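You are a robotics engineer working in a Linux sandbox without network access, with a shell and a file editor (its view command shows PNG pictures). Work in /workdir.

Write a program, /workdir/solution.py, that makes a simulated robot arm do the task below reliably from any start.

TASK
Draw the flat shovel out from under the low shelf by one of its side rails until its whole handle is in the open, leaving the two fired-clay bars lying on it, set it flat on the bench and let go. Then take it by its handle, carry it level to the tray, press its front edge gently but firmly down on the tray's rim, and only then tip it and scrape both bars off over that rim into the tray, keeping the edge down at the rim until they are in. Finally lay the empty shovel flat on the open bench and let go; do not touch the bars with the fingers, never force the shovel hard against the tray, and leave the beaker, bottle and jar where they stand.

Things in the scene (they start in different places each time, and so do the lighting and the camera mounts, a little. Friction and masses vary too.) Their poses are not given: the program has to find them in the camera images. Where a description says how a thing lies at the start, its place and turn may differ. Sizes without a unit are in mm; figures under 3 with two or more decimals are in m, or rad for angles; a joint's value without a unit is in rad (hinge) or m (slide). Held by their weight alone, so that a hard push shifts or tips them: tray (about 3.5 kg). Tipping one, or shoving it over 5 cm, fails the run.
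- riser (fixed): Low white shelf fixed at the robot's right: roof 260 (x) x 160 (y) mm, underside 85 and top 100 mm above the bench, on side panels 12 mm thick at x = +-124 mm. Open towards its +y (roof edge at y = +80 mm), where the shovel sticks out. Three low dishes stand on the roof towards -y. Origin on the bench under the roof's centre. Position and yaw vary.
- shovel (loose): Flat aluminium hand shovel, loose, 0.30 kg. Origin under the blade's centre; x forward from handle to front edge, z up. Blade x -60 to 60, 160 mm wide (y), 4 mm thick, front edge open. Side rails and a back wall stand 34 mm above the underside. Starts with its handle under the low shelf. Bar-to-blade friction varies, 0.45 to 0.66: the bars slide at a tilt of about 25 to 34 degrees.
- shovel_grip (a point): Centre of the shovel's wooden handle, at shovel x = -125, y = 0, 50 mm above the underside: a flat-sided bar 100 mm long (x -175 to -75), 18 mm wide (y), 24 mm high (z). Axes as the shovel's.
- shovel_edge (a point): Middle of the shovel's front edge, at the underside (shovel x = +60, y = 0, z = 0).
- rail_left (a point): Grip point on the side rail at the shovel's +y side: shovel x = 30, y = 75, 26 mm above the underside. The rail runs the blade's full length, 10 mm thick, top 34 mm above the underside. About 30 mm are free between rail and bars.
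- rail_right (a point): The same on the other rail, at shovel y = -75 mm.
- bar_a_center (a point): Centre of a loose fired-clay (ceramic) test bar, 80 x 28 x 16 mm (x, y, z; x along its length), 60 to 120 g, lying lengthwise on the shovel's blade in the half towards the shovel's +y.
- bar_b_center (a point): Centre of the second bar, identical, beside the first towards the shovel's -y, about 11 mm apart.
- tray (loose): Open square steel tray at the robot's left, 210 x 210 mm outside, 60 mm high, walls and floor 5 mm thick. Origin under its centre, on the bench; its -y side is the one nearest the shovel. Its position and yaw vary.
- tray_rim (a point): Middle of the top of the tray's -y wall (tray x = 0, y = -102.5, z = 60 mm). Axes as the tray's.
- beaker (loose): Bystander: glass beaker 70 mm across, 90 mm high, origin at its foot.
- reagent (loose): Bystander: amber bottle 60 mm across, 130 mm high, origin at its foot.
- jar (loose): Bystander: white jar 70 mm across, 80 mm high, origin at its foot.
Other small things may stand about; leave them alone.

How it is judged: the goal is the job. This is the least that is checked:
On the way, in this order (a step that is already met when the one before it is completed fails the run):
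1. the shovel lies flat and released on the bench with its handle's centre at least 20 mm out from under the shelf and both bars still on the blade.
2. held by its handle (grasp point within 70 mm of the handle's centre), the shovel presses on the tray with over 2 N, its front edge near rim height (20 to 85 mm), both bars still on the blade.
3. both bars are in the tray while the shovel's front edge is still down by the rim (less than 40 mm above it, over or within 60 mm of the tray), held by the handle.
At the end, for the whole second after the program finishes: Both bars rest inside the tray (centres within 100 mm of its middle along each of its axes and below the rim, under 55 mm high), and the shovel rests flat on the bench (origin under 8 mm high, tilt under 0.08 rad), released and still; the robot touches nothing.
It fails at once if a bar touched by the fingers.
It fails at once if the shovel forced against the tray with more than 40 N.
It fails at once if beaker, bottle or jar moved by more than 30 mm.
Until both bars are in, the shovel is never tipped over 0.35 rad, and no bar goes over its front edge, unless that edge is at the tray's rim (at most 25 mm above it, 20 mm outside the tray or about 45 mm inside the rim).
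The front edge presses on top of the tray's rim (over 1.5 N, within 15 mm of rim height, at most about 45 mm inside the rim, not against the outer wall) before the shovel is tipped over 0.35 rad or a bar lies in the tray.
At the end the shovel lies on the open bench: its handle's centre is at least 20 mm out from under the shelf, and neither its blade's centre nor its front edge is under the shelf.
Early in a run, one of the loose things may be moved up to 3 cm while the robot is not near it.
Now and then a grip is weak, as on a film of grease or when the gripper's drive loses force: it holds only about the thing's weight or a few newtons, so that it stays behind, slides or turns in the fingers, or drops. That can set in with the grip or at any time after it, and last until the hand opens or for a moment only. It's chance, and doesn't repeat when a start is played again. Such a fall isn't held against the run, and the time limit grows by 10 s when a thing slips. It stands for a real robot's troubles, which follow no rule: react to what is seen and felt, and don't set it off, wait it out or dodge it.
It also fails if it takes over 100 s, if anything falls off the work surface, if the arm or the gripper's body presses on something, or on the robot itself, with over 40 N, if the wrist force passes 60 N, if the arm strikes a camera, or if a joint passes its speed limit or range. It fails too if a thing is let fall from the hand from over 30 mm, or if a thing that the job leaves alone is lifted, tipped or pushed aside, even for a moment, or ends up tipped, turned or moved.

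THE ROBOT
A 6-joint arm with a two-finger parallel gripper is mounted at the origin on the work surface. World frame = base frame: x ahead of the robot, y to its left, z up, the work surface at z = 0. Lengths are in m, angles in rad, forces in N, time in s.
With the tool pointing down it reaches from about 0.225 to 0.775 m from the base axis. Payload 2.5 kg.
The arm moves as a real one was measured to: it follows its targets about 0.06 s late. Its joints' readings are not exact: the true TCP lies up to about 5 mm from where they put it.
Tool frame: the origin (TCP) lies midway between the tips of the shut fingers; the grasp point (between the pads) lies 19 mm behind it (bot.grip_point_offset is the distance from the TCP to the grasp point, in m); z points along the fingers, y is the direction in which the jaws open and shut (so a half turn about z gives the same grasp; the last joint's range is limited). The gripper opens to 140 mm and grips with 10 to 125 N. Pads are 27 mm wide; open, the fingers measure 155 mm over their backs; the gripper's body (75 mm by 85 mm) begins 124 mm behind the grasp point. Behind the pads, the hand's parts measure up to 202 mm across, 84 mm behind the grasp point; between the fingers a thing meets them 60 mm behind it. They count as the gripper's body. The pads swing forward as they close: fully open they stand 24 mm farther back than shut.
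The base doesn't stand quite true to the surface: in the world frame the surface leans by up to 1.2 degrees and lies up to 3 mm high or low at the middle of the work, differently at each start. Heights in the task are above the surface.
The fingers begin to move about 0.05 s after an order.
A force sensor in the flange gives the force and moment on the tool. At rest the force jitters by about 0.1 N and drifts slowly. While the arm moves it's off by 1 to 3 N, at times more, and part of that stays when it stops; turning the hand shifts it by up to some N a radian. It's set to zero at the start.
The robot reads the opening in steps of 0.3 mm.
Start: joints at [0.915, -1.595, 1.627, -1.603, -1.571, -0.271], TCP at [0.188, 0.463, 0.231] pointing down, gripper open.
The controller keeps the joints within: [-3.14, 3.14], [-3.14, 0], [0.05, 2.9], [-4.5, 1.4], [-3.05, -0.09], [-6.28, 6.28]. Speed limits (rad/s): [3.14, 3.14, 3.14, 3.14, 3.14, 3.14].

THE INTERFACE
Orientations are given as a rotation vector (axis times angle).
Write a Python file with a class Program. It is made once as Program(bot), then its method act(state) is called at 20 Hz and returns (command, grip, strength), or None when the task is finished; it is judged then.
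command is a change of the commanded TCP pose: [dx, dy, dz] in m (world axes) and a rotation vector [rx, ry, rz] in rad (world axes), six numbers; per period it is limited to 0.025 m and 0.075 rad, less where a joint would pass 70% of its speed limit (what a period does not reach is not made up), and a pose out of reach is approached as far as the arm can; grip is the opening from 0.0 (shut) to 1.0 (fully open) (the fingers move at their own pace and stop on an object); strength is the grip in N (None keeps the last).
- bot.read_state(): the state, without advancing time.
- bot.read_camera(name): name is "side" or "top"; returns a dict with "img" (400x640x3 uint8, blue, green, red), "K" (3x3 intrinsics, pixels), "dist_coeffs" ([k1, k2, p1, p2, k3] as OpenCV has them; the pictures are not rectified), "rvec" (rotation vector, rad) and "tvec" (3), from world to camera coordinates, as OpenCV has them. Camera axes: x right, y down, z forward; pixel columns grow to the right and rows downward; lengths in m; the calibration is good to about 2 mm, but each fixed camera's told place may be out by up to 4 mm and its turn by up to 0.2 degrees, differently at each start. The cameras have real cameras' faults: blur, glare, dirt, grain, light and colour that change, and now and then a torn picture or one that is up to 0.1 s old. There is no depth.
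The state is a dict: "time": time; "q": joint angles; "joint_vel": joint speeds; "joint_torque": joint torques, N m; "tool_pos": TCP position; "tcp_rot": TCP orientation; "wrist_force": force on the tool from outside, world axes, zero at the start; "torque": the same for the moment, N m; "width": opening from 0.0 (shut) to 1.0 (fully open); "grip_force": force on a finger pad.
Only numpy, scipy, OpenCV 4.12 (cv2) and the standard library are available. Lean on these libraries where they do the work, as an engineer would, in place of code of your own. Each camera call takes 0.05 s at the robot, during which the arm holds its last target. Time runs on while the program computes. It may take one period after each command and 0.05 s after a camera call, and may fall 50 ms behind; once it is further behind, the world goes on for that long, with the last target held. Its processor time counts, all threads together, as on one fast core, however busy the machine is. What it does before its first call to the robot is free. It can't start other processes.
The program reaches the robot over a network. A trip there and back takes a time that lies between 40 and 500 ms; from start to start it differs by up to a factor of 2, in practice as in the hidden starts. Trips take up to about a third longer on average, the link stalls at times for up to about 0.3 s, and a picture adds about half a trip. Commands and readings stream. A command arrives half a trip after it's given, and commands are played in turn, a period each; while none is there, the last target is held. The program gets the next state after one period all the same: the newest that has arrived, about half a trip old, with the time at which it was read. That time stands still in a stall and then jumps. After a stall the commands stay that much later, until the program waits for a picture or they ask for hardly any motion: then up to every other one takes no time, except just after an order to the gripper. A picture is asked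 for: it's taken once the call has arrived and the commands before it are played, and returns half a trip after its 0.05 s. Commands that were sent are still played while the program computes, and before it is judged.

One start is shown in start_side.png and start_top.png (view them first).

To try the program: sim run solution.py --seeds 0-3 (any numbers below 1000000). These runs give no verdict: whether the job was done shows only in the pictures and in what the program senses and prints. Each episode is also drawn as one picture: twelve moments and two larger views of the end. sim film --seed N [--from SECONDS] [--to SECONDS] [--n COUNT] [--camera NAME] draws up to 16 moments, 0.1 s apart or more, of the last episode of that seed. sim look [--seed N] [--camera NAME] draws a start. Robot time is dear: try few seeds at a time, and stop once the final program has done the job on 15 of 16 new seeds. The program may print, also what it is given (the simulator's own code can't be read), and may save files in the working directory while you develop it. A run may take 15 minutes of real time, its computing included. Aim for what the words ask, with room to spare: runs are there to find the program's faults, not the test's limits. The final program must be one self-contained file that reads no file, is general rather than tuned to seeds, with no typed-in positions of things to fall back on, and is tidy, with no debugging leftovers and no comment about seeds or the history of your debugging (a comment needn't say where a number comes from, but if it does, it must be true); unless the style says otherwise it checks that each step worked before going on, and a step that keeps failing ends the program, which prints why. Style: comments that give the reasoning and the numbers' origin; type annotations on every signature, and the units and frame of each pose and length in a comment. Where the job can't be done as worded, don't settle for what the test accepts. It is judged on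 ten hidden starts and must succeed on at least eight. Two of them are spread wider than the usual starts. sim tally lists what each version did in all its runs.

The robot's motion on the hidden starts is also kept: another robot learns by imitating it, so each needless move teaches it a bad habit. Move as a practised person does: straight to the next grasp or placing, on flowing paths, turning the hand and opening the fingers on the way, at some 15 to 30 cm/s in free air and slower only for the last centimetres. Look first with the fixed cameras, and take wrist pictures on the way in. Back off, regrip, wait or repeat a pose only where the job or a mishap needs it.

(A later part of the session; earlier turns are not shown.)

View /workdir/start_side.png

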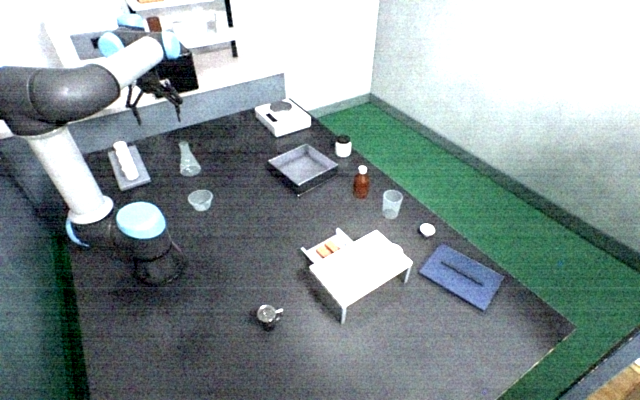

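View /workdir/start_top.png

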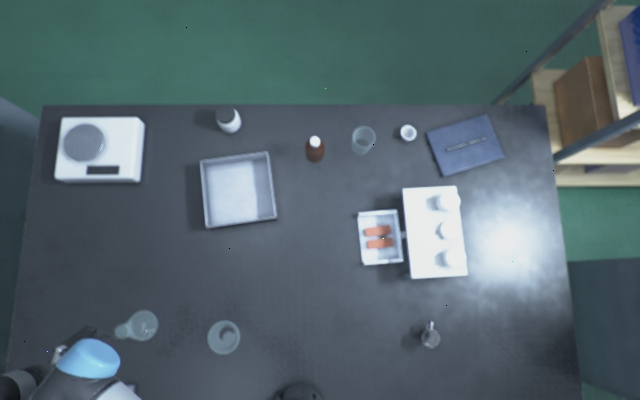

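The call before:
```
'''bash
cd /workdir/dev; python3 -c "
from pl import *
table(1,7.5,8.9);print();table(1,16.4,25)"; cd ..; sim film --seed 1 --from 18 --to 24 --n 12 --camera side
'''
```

```text
 7.54 set      cz  19.2 z  20.5 p-0.00 w  6.0/  0 g  80 F   2.4  -1.1  -4.2 M  0.37 -0.25 -0.02
 7.59 set      cz  18.7 z  20.3 p-0.00 w  6.0/  0 g  80 F   2.0  -1.4  -4.3 M  0.38 -0.19 -0.02
 7.65 set      cz  18.2 z  20.0 p-0.00 w  6.0/  0 g  80 F   1.6  -1.8  -4.3 M  0.37 -0.19 -0.02
 7.68 set      cz  17.7 z  19.8 p-0.00 w  6.0/  0 g  80 F   1.4  -1.9  -4.0 M  0.36 -0.19 -0.03
 7.74 set      cz  17.2 z  19.4 p-0.00 w  6.0/  0 g  80 F   1.6  -2.1  -3.3 M  0.36 -0.20 -0.03
 7.79 set      cz  16.7 z  19.0 p-0.00 w  6.0/  0 g  80 F   1.5  -1.9  -3.5 M  0.36 -0.19 -0.03
 7.84 set      cz  16.2 z  18.5 p-0.00 w  6.0/  0 g  80 F   2.5  -1.8  -3.9 M  0.37 -0.20 -0.03
 7.88 set      cz  15.7 z  18.1 p-0.00 w  6.0/  0 g  80 F   1.7  -2.1  -4.2 M  0.37 -0.19 -0.03
 7.93 set      cz  15.2 z  17.6 p-0.00 w  6.0/  0 g  80 F   1.4  -2.0  -3.9 M  0.37 -0.19 -0.03
 7.99 set      cz  14.8 z  17.1 p-0.00 w  6.0/  0 g  80 F   1.4  -2.6  -3.1 M  0.35 -0.21 -0.03
 8.04 set      cz  14.3 z  16.6 p-0.00 w  6.0/  0 g  80 F   1.5  -1.7  -3.0 M  0.38 -0.20 -0.02
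 8.09 set      cz  13.8 z  16.2 p-0.00 w  6.0/  0 g  80 F   2.3  -1.7   0.2 M  0.41 -0.09 -0.04
 8.14 set      cz  13.8 z  15.9 p-0.00 w  6.0/  0 g  81 F   4.0  -0.7  11.0 M  0.96 -0.48 -0.07
 8.19 set      cz  13.8 z  15.8 p 0.00 w  6.0/  0 g  82 F   5.4   0.8  18.6 M  1.45 -0.88 -0.08
 8.24 set      cz  13.8 z  15.8 p 0.00 w  6.0/  0 g  83 F   6.3   2.6  26.7 M  1.87 -1.25 -0.07
 8.29 set      cz  13.8 z  15.7 p 0.00 w  6.0/  0 g  84 F   6.8   4.2  35.7 M  2.27 -1.60 -0.08
 8.33 set      cz  13.8 z  15.6 p 0.00 w  6.0/  0 g  84 F   6.9   4.3  41.5 M  2.55 -1.87 -0.09
 8.40 set      cz  13.8 z  15.6 p 0.00 w  6.0/  0 g  84 F   6.8   4.3  40.8 M  2.51 -1.84 -0.09
 8.45 set      cz  13.8 z  15.6 p 0.00 w  6.0/  0 g  84 F   6.9   4.3  39.7 M  2.47 -1.79 -0.08
 8.49 set      cz  13.8 z  15.6 p 0.00 w  6.0/  0 g  84 F   6.8   4.1  39.5 M  2.44 -1.77 -0.07
 8.53 set      cz  13.8 z  15.6 p 0.00 w  6.0/  0 g  84 F   6.6   4.4  39.6 M  2.44 -1.77 -0.07
 8.59 set      cz  13.8 z  15.6 p 0.00 w  6.0/  0 g  84 F   6.6   4.2  39.4 M  2.43 -1.75 -0.09
 8.64 open     cz  13.8 z  15.6 p 0.00 w  6.0/ 34 g  84 F   6.6   4.5  39.5 M  2.43 -1.77 -0.09
 8.68 open     cz  13.8 z  15.6 p 0.00 w  6.0/ 34 g  84 F   6.7   4.4  39.4 M  2.42 -1.75 -0.08
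 8.72 open     cz  13.8 z  15.6 p 0.00 w  6.0/ 34 g  84 F   6.8   4.2  39.3 M  2.42 -1.75 -0.08
 8.79 open     cz  13.8 z  15.6 p 0.00 w  6.0/ 34 g  84 F   6.9   4.3  39.5 M  2.43 -1.76 -0.08
 8.84 open     cz  13.8 z  15.6 p 0.00 w  6.0/ 34 g  84 F   6.7   4.3  39.5 M  2.41 -1.76 -0.08
 8.89 open     cz  13.8 z  15.3 p 0.00 w 12.1/ 34 g   0 F   1.7  -1.6   0.8 M -0.08 -0.08 -0.02

16.40 press    cz  94.0 z  97.6 p 0.00 w 14.0/  0 g 122 F   0.8  -0.6  -4.3 M  0.02  0.37 -0.00
16.47 press    cz  93.4 z  96.8 p 0.00 w 14.0/  0 g 122 F   1.1  -0.6  -4.5 M  0.00  0.39  0.00
16.52 press    cz  92.8 z  96.1 p 0.00 w 14.0/  0 g 122 F   1.4  -0.4  -4.7 M  0.01  0.37 -0.00
16.57 press    cz  92.2 z  95.7 p 0.00 w 14.0/  0 g 122 F   1.2  -0.1  -4.4 M  0.01  0.36 -0.00
16.62 press    cz  91.6 z  95.1 p 0.00 w 14.0/  0 g 122 F   1.9  -0.7  -3.8 M  0.03  0.37 -0.01
16.67 press    cz  91.0 z  94.5 p 0.00 w 14.0/  0 g 122 F   1.2  -0.1  -3.8 M  0.01  0.38  0.01
16.72 press    cz  90.4 z  93.9 p 0.00 w 14.0/  0 g 122 F   1.5  -0.0  -3.7 M  0.00  0.37 -0.01
16.77 press    cz  89.8 z  93.3 p 0.00 w 14.0/  0 g 122 F   1.0  -0.4  -4.0 M  0.01  0.37  0.00
16.82 press    cz  89.2 z  92.7 p 0.00 w 14.0/  0 g 122 F   1.1   0.0  -4.1 M  0.02  0.38  0.00
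16.86 press    cz  88.6 z  92.2 p 0.00 w 14.0/  0 g 122 F   1.8  -0.6  -4.4 M  0.02  0.37  0.00
16.92 press    cz  88.0 z  91.5 p 0.00 w 14.0/  0 g 122 F   1.2  -0.9  -4.1 M  0.02  0.38  0.00
16.97 press    cz  87.4 z  90.9 p 0.00 w 14.0/  0 g 122 F   0.7  -0.3  -3.0 M -0.01  0.31  0.02
17.02 press    cz  86.9 z  90.4 p 0.00 w 14.0/  0 g 122 F   0.7  -0.3  -2.0 M -0.06  0.18  0.02
17.07 press    cz  86.9 z  89.9 p 0.00 w 14.0/  0 g 122 F   0.4  -0.1  -0.4 M  0.03  0.08  0.03
17.12 press    cz  86.9 z  89.4 p 0.00 w 14.0/  0 g 123 F   0.3  -0.4   1.3 M  0.09 -0.02  0.04
17.17 press    cz  86.9 z  89.0 p-0.00 w 14.0/  0 g 123 F   0.4  -0.1   3.5 M  0.15 -0.14  0.04
17.21 press    cz  86.9 z  88.6 p-0.00 w 14.0/  0 g 123 F   0.8   0.3   4.5 M  0.21 -0.24  0.07
17.27 press    cz  86.9 z  88.0 p-0.00 w 14.0/  0 g 123 F  -0.7  -0.0   6.5 M  0.28 -0.37  0.06
17.32 press    cz  86.9 z  87.6 p-0.00 w 14.0/  0 g 123 F  -1.0  -0.4   7.9 M  0.31 -0.47  0.08
17.36 press    cz  86.9 z  87.4 p-0.00 w 14.0/  0 g 123 F  -1.0  -0.5   8.4 M  0.37 -0.52  0.07
17.42 press    cz  86.9 z  87.4 p-0.00 w 14.0/  0 g 123 F  -0.5   0.0   8.3 M  0.43 -0.60  0.09
17.47 press    cz  86.9 z  87.4 p-0.00 w 14.0/  0 g 123 F  -0.6  -0.1   8.3 M  0.43 -0.60  0.06
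17.52 press    cz  86.9 z  87.5 p-0.00 w 14.0/  0 g 123 F  -0.7  -0.3   8.3 M  0.43 -0.59  0.08
17.57 tip      cz  87.8 z  87.5 p-0.00 w 14.0/  0 g 123 F  -0.7  -0.2   8.5 M  0.43 -0.60  0.08
17.62 tip      cz  90.0 z  87.5 p-0.00 w 14.0/  0 g 123 F  -0.5  -0.1   8.2 M  0.42 -0.59  0.08
17.68 tip      cz  92.5 z  87.5 p-0.00 w 14.0/  0 g 123 F  -0.8   0.2   8.4 M  0.43 -0.60  0.09
17.70 tip      cz  95.6 z  87.5 p-0.00 w 14.0/  0 g 123 F  -0.5  -0.3   8.2 M  0.44 -0.59  0.09
17.76 tip      cz  98.9 z  87.5 p-0.00 w 14.0/  0 g 123 F  -0.5  -0.4   8.1 M  0.37 -0.60  0.06
17.81 tip      cz 102.1 z  87.8 p-0.00 w 14.0/  0 g 123 F   1.5  -1.2   5.8 M -0.02 -1.09  0.03
17.87 tip      cz 105.4 z  89.3 p 0.00 w 14.0/  0 g 123 F   1.5  -2.1   1.4 M -0.09 -0.64 -0.03
17.92 tip      cz 108.6 z  91.4 p 0.01 w 14.0/  0 g 123 F   0.9  -1.5  -1.4 M -0.13 -0.17 -0.01
17.97 tip      cz 111.7 z  94.1 p 0.03 w 14.0/  0 g 122 F   1.8  -1.6  -2.3 M -0.21 -0.18 -0.03
18.02 tip      cz 114.9 z  97.8 p 0.06 w 14.0/  0 g 122 F   1.7  -1.4  -2.1 M -0.24 -0.06 -0.03
18.05 tip      cz 118.0 z  99.4 p 0.07 w 14.0/  0 g 122 F   1.8  -1.9  -2.1 M -0.21 -0.07 -0.05
18.11 tip      cz 121.1 z 103.2 p 0.09 w 14.0/  0 g 122 F   1.6  -2.5  -1.9 M -0.21 -0.17 -0.05
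18.17 tip      cz 124.1 z 106.9 p 0.12 w 14.0/  0 g 122 F   1.5  -0.4  -2.2 M -0.19 -0.22 -0.03
18.23 tip      cz 127.2 z 110.6 p 0.14 w 14.0/  0 g 122 F   1.0  -0.3  -2.1 M -0.16 -0.28 -0.02
18.27 tip      cz 130.2 z 113.7 p 0.17 w 14.0/  0 g 122 F   3.1  -1.8  -2.8 M -0.14 -0.37 -0.01
18.32 tip      cz 133.1 z 116.8 p 0.19 w 14.0/  0 g 122 F   2.3  -1.0  -2.8 M -0.10 -0.42  0.01
18.37 tip      cz 136.0 z 119.3 p 0.21 w 14.0/  0 g 122 F   1.9  -1.4  -4.0 M -0.08 -0.44  0.01
18.42 tip      cz 138.9 z 122.4 p 0.23 w 14.0/  0 g 122 F   1.8  -0.7  -3.8 M -0.04 -0.50  0.01
18.47 tip      cz 141.7 z 125.4 p 0.25 w 14.0/  0 g 122 F   1.9  -1.0  -3.1 M -0.02 -0.55 -0.01
18.52 tip      cz 144.5 z 128.9 p 0.28 w 14.0/  0 g 122 F   2.5  -0.1  -2.9 M -0.00 -0.62 -0.01
18.57 tip      cz 147.3 z 131.4 p 0.30 w 14.0/  0 g 122 F   1.1   0.1  -3.7 M  0.01 -0.65 -0.01
18.62 tip      cz 150.0 z 134.8 p 0.32 w 14.0/  0 g 122 F   1.5  -0.5  -4.4 M  0.00 -0.73 -0.01
18.65 tip      cz 152.7 z 136.2 p 0.34 w 14.0/  0 g 122 F   2.4  -1.2  -4.3 M -0.01 -0.78 -0.01
18.72 tip      cz 155.3 z 140.0 p 0.37 w 14.0/  0 g 122 F   0.7  -1.1  -4.3 M  0.00 -0.83 -0.04
18.77 tip      cz 157.8 z 142.9 p 0.39 w 14.0/  0 g 122 F   3.5  -0.1  -3.5 M  0.02 -0.90 -0.03
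18.82 tip      cz 160.3 z 146.1 p 0.41 w 14.0/  0 g 122 F   2.3  -1.2  -3.0 M -0.02 -0.97 -0.03
18.86 tip      cz 162.8 z 147.9 p 0.43 w 14.0/  0 g 122 F   2.7  -0.8  -2.7 M  0.01 -1.00  0.02
18.92 tip      cz 165.2 z 151.0 p 0.46 w 14.0/  0 g 122 F   2.2  -0.9  -3.0 M  0.01 -1.04 -0.04
18.98 tip      cz 167.6 z 154.2 p 0.48 w 14.0/  0 g 123 F   3.8  -0.9  -2.4 M  0.01 -1.11 -0.01
19.02 tip      cz 169.9 z 156.3 p 0.50 w 14.0/  0 g 123 F   2.6  -0.5  -2.3 M -0.04 -1.17  0.01
19.07 tip      cz 172.1 z 158.9 p 0.52 w 14.0/  0 g 123 F   2.3  -0.2  -2.7 M -0.01 -1.34 -0.01
19.12 tip      cz 174.3 z 161.4 p 0.55 w 14.0/  0 g 123 F   3.3   0.1  -3.3 M  0.06 -1.55 -0.02
19.17 tip      cz 176.4 z 163.8 p 0.57 w 14.0/  0 g 123 F   1.7  -0.1  -1.6 M -0.00 -1.44 -0.03
19.22 tip      cz 177.9 z 166.2 p 0.59 w 14.0/  0 g 123 F   3.1  -1.3  -2.1 M -0.02 -1.51 -0.03
19.27 tip      cz 178.8 z 168.9 p 0.62 w 14.0/  0 g 123 F   3.4  -2.7  -2.9 M -0.01 -1.57 -0.05
19.32 tip      cz 179.1 z 170.8 p 0.64 w 14.0/  0 g 123 F   3.4  -1.4  -2.1 M  0.00 -1.62 -0.04
19.38 dwell    cz 179.1 z 173.4 p 0.66 w 14.0/  0 g 123 F   3.1  -1.1  -2.3 M  0.01 -1.70 -0.02
19.42 dwell    cz 179.1 z 175.1 p 0.68 w 14.0/  0 g 123 F   4.5  -0.8  -2.2 M  0.01 -1.80 -0.02
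19.47 dwell    cz 179.1 z 176.8 p 0.70 w 14.0/  0 g 123 F   4.1  -0.6  -2.4 M -0.02 -1.90 -0.02
19.52 dwell    cz 179.1 z 177.8 p 0.71 w 14.0/  0 g 123 F   5.2  -0.8  -2.4 M -0.01 -1.96 -0.03
19.57 dwell    cz 179.1 z 178.4 p 0.72 w 14.0/  0 g 123 F   4.6  -0.9  -2.8 M -0.01 -1.95 -0.01
19.61 dwell    cz 179.1 z 178.6 p 0.72 w 14.0/  0 g 123 F   4.2  -0.6  -2.4 M -0.01 -1.91 -0.03
19.66 dwell    cz 179.1 z 178.7 p 0.72 w 14.0/  0 g 123 F   3.8  -0.2  -2.1 M -0.00 -1.87 -0.01
19.72 dwell    cz 179.1 z 178.7 p 0.72 w 14.0/  0 g 123 F   3.9  -0.1  -2.2 M -0.00 -1.85 -0.02
19.77 dwell    cz 179.1 z 178.8 p 0.72 w 14.0/  0 g 123 F   3.6  -0.3  -2.9 M -0.01 -1.84 -0.02
19.82 dwell    cz 179.1 z 178.8 p 0.72 w 14.0/  0 g 123 F   3.7  -0.3  -2.5 M -0.01 -1.86 -0.01
19.87 dwell    cz 179.1 z 178.8 p 0.72 w 14.0/  0 g 123 F   3.7  -0.5  -2.7 M -0.01 -1.85 -0.02
19.93 dwell    cz 179.1 z 178.8 p 0.72 w 14.0/  0 g 123 F   3.7  -0.4  -3.1 M  0.00 -1.84 -0.02
19.98 dwell    cz 179.1 z 178.8 p 0.72 w 14.0/  0 g 123 F   3.5  -0.3  -2.7 M -0.00 -1.85 -0.02
20.01 dwell    cz 179.1 z 178.8 p 0.72 w 14.0/  0 g 123 F   3.9  -0.4  -2.7 M -0.01 -1.84 -0.02
20.07 dwell    cz 179.1 z 178.8 p 0.72 w 14.0/  0 g 123 F   3.5  -0.1  -2.4 M -0.01 -1.84 -0.01
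20.12 dwell    cz 179.1 z 178.8 p 0.72 w 14.0/  0 g 123 F   3.6  -0.2  -2.5 M  0.00 -1.85 -0.02
20.17 scrape   cz 179.6 z 178.8 p 0.72 w 14.0/  0 g 123 F   3.7  -0.3  -2.9 M -0.01 -1.86 -0.01
20.77 scrape   cz 180.2 z 178.8 p 0.72 w 14.0/  0 g 123 F   3.6  -0.3  -2.6 M -0.00 -1.86 -0.02
20.82 scrape   cz 181.2 z 178.8 p 0.72 w 14.0/  0 g 123 F   3.4  -0.4  -2.6 M -0.01 -1.86 -0.01
20.88 scrape   cz 182.1 z 178.8 p 0.72 w 14.0/  0 g 123 F   3.4  -0.4  -2.8 M -0.01 -1.85 -0.02
20.92 scrape   cz 183.1 z 178.8 p 0.72 w 14.0/  0 g 123 F   3.7  -0.1  -2.9 M -0.01 -1.90 -0.01
20.98 scrape   cz 184.0 z 179.1 p 0.72 w 14.0/  0 g 123 F   4.0  -1.0  -2.5 M -0.02 -1.93 -0.02
21.02 scrape   cz 184.9 z 179.7 p 0.72 w 14.0/  0 g 123 F   4.2  -1.0  -2.5 M -0.01 -1.91 -0.03
21.07 scrape   cz 185.9 z 180.6 p 0.72 w 14.0/  0 g 123 F   3.0  -0.6  -2.1 M -0.02 -1.86 -0.02
21.12 scrape   cz 186.5 z 181.5 p 0.72 w 14.0/  0 g 123 F   4.0  -0.8  -2.4 M -0.02 -1.86 -0.02
21.18 scrape   cz 187.0 z 182.5 p 0.72 w 14.0/  0 g 123 F   4.1  -1.9  -3.5 M -0.04 -1.85 -0.03
21.23 back     cz 186.6 z 183.4 p 0.72 w 14.0/  0 g 123 F   3.7  -1.1  -3.1 M -0.03 -1.83 -0.01
21.27 back     cz 185.6 z 184.2 p 0.72 w 14.0/  0 g 123 F   5.3  -0.8  -3.0 M -0.01 -1.88 -0.02
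21.32 back     cz 183.8 z 185.0 p 0.72 w 14.0/  0 g 123 F   4.1  -0.3  -2.0 M -0.01 -1.87 -0.03
21.38 back     cz 181.4 z 185.9 p 0.72 w 14.0/  0 g 123 F   3.4  -0.5  -2.2 M -0.01 -1.83 -0.01
21.43 back     cz 178.2 z 186.5 p 0.72 w 14.0/  0 g 123 F   4.3  -0.9  -1.7 M -0.01 -1.82 -0.02
21.48 back     cz 174.3 z 186.3 p 0.72 w 14.0/  0 g 123 F   5.4  -0.3  -2.5 M -0.00 -1.94 -0.01
21.52 back     cz 169.7 z 185.6 p 0.71 w 14.0/  0 g 123 F   5.6  -1.0  -2.1 M -0.03 -1.96 -0.02
21.57 back     cz 164.6 z 184.1 p 0.70 w 14.0/  0 g 123 F   5.0  -0.3  -1.9 M -0.04 -1.94 -0.01
21.62 back     cz 159.6 z 182.3 p 0.68 w 14.0/  0 g 123 F   4.2   0.4  -2.4 M -0.03 -1.85 -0.03
21.68 back     cz 154.5 z 179.0 p 0.65 w 14.0/  0 g 123 F   5.4  -1.0  -1.6 M -0.01 -1.81 -0.02
21.72 back     cz 149.4 z 176.1 p 0.63 w 14.0/  0 g 123 F   4.6  -1.5  -0.2 M -0.03 -1.71  0.02
21.77 back     cz 144.3 z 171.2 p 0.58 w 14.0/  0 g 123 F   5.0  -2.2  -1.9 M -0.05 -1.66 -0.05
21.82 back     cz 139.3 z 166.4 p 0.54 w 14.0/  0 g 123 F   4.1  -0.6   0.3 M -0.03 -1.49 -0.03
21.88 back     cz 134.2 z 161.4 p 0.49 w 14.0/  0 g 123 F   2.3  -1.4  -1.1 M  0.00 -1.33 -0.08
21.93 back     cz 129.1 z 156.4 p 0.45 w 14.0/  0 g 123 F   2.3  -0.1  -2.9 M  0.02 -1.16 -0.04
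21.98 back     cz 124.1 z 151.4 p 0.40 w 14.0/  0 g 123 F   1.5  -0.3  -3.2 M  0.02 -0.99  0.01
22.02 back     cz 119.3 z 146.3 p 0.36 w 14.0/  0 g 123 F   2.9  -1.2  -2.6 M  0.01 -0.87 -0.01
22.07 back     cz 115.1 z 142.1 p 0.32 w 14.0/  0 g 123 F   2.7  -3.5  -2.2 M -0.01 -0.77 -0.03
22.12 back     cz 110.1 z 137.1 p 0.27 w 14.0/  0 g 123 F   3.7  -1.7  -3.6 M -0.00 -0.60 -0.01
22.16 back     cz 104.3 z 132.8 p 0.23 w 14.0/  0 g 123 F   3.0  -1.6  -2.8 M -0.01 -0.51 -0.01
22.23 back     cz  97.6 z 126.1 p 0.17 w 14.0/  0 g 123 F   1.7  -2.4  -2.2 M  0.01 -0.26 -0.02
22.27 back     cz  89.7 z 122.0 p 0.14 w 14.0/  0 g 123 F   2.0  -2.8  -2.9 M  0.02 -0.12  0.00
22.32 back     cz  80.3 z 116.7 p 0.09 w 14.0/  0 g 123 F   0.2  -1.4  -2.7 M  0.04  0.17 -0.00
22.38 back     cz  70.8 z 111.3 p 0.06 w 14.0/  0 g 123 F  -0.3  -1.1  -1.6 M -0.01  0.27 -0.00
22.43 back     cz  63.0 z 106.8 p 0.04 w 14.0/  0 g 123 F  -0.5  -1.5  -2.4 M  0.03  0.31  0.00
22.48 back     cz  57.0 z 100.5 p 0.02 w 14.0/  0 g 123 F   0.5  -2.1  -1.3 M  0.03  0.34 -0.02
22.53 back     cz  52.7 z  91.8 p 0.01 w 14.0/  0 g 123 F   0.5  -0.6  -2.0 M  0.01  0.36  0.01
22.57 back     cz  50.1 z  84.5 p 0.00 w 14.0/  0 g 123 F   2.4  -1.7  -1.6 M  0.01  0.33  0.00
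22.62 back     cz  49.2 z  75.1 p 0.00 w 14.0/  0 g 123 F   0.4  -0.4  -2.5 M -0.02  0.26 -0.01
22.68 set2     cz  48.8 z  65.2 p 0.00 w 14.0/  0 g 123 F   0.3  -1.9  -3.2 M  0.03  0.27 -0.00
22.73 set2     cz  48.5 z  58.5 p-0.00 w 14.0/  0 g 123 F  -0.4  -1.5  -4.2 M  0.01  0.27 -0.01
22.77 set2     cz  48.0 z  54.3 p-0.00 w 14.0/  0 g 123 F   1.4  -2.1  -2.6 M -0.01  0.26 -0.01
22.82 set2     cz  47.3 z  51.4 p-0.00 w 14.0/  0 g 123 F   0.7  -1.2  -3.5 M -0.01  0.26  0.00
22.88 set2     cz  46.5 z  49.1 p-0.00 w 14.0/  0 g 123 F   2.2  -1.1  -3.0 M  0.02  0.24  0.01
22.93 set2     cz  45.8 z  48.6 p-0.00 w 14.0/  0 g 123 F   2.1  -1.3  -2.5 M  0.01  0.23  0.01
22.98 set2     cz  45.0 z  48.3 p 0.00 w 14.0/  0 g 123 F   1.8  -1.0  -2.4 M  0.01  0.22  0.00
23.03 set2     cz  44.3 z  47.8 p 0.00 w 14.0/  0 g 123 F   2.2  -0.4  -2.2 M  0.02  0.22  0.02
23.07 set2     cz  43.5 z  47.3 p 0.00 w 14.0/  0 g 123 F   2.8  -0.2  -1.9 M  0.00  0.20  0.01
23.12 set2     cz  42.8 z  46.6 p 0.00 w 14.0/  0 g 123 F   1.5  -0.4  -2.8 M  0.01  0.21  0.01
23.18 set2     cz  42.0 z  45.9 p 0.00 w 14.0/  0 g 123 F   1.7  -1.2  -2.6 M  0.02  0.22  0.01
23.23 set2     cz  41.3 z  45.0 p 0.00 w 14.0/  0 g 123 F   1.5  -1.5  -2.5 M  0.02  0.23 -0.02
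23.27 set2     cz  40.5 z  44.4 p 0.00 w 14.0/  0 g 123 F   1.6  -0.9  -2.4 M  0.02  0.23 -0.01
23.32 set2     cz  39.8 z  43.7 p 0.00 w 14.0/  0 g 123 F   1.1  -0.8  -2.4 M  0.02  0.22  0.00
23.38 set2     cz  39.0 z  42.9 p 0.00 w 14.0/  0 g 123 F   0.7  -0.8  -2.4 M  0.01  0.23 -0.01
23.42 set2     cz  38.3 z  42.3 p 0.00 w 14.0/  0 g 123 F   1.5  -1.2  -2.6 M  0.02  0.23 -0.01
23.48 set2     cz  37.6 z  41.4 p 0.00 w 14.0/  0 g 123 F   1.6  -1.2  -2.6 M  0.01  0.23 -0.00
23.52 set2     cz  36.8 z  40.7 p 0.00 w 14.0/  0 g 123 F   1.7  -1.0  -2.8 M  0.02  0.24 -0.00
23.58 set2     cz  36.1 z  39.8 p 0.00 w 14.0/  0 g 123 F   2.0  -0.3  -2.8 M  0.03  0.23  0.01
23.62 set2     cz  35.3 z  39.3 p 0.00 w 14.0/  0 g 123 F   1.1  -1.0  -2.5 M  0.01  0.23 -0.00
23.68 set2     cz  34.6 z  38.5 p 0.00 w 14.0/  0 g 123 F   1.3  -0.9  -2.6 M  0.01  0.23  0.00
23.73 set2     cz  33.8 z  37.8 p 0.00 w 14.0/  0 g 123 F   1.2  -0.5  -3.2 M  0.02  0.24 -0.01
23.77 set2     cz  33.1 z  37.0 p 0.00 w 14.0/  0 g 123 F   1.3  -1.1  -2.6 M  0.02  0.24  0.00
23.82 set2     cz  32.3 z  36.3 p 0.00 w 14.0/  0 g 123 F   0.7  -2.3  -2.7 M  0.01  0.22 -0.02
23.87 set2     cz  31.6 z  35.7 p 0.00 w 14.0/  0 g 123 F   1.2  -0.9  -2.8 M  0.01  0.24 -0.01
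23.93 set2     cz  30.8 z  34.8 p 0.00 w 14.0/  0 g 123 F   1.2  -1.2  -3.1 M  0.03  0.22 -0.02
23.98 set2     cz  30.1 z  33.9 p 0.00 w 14.0/  0 g 123 F   2.5  -1.0  -2.8 M  0.03  0.23  0.00
24.03 set2     cz  29.4 z  33.2 p 0.00 w 14.0/  0 g 123 F   1.6  -1.3  -2.6 M  0.08  0.14  0.00
24.08 set2     cz  28.6 z  32.5 p-0.00 w 14.0/  0 g 123 F   0.4  -0.8  -1.3 M  0.16  0.05  0.02
24.13 set2     cz  27.9 z  31.8 p-0.00 w 14.0/  0 g 124 F   0.4  -0.4   1.4 M  0.27 -0.11  0.04
24.18 set2     cz  27.9 z  31.3 p-0.00 w 14.0/  0 g 124 F   0.4  -0.5   4.1 M  0.37 -0.21  0.06
24.23 set2     cz  27.9 z  30.8 p-0.00 w 14.0/  0 g 126 F   0.5   3.0  18.0 M  1.86 -0.40  0.08
24.27 set2     cz  27.9 z  30.6 p 0.00 w 14.0/  0 g 126 F   0.7   4.3  26.5 M  2.62 -0.62  0.19
24.32 set2     cz  27.9 z  30.4 p 0.00 w 14.0/  0 g 127 F  -0.0   5.7  34.4 M  3.26 -0.68  0.28
24.38 set2     cz  27.9 z  30.2 p 0.00 w 14.0/  0 g 128 F  -0.2   7.3  42.1 M  3.82 -0.79  0.34
24.43 set2     cz  27.9 z  30.2 p 0.00 w 14.0/  0 g 128 F   0.2   7.8  42.3 M  3.95 -0.97  0.38
24.47 set2     cz  27.9 z  30.2 p 0.00 w 14.0/  0 g 128 F   0.2   7.8  41.8 M  3.91 -0.95  0.37
24.52 set2     cz  27.9 z  30.2 p 0.00 w 14.0/  0 g 128 F   0.5   7.1  40.6 M  3.83 -0.97  0.37
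24.57 set2     cz  27.9 z  30.2 p 0.00 w 14.0/  0 g 128 F   0.2   7.3  40.7 M  3.81 -0.97  0.37
24.62 set2     cz  27.9 z  30.2 p 0.00 w 14.0/  0 g 128 F   0.4   7.2  40.6 M  3.80 -0.96  0.37
24.68 open2    cz  27.9 z  30.2 p 0.00 w 14.0/ 50 g 128 F   0.4   7.2  40.9 M  3.81 -0.97  0.38
24.72 open2    cz  27.9 z  30.2 p 0.00 w 14.0/ 50 g 128 F   0.7   7.2  40.6 M  3.79 -0.96  0.37
24.78 open2    cz  27.9 z  30.2 p 0.00 w 14.0/ 50 g 128 F   0.8   7.3  40.5 M  3.79 -0.96  0.37
24.82 open2    cz  27.9 z  30.2 p 0.00 w 14.0/ 50 g 128 F   0.6   7.1  40.5 M  3.80 -0.98  0.37
24.88 open2    cz  27.9 z  30.2 p 0.00 w 14.0/ 50 g 128 F   0.5   7.3  40.5 M  3.80 -0.97  0.37
24.93 open2    cz  27.9 z  30.1 p 0.00 w 18.1/ 50 g  13 F   1.4   0.4  11.3 M  0.57 -0.09  0.03
24.98 open2    cz  27.9 z  28.7 p 0.00 w 30.1/ 50 g   0 F   0.9  -0.7  -1.7 M  0.07 -0.00 -0.00
picture: /workdir/pics/part_0_1.png
```

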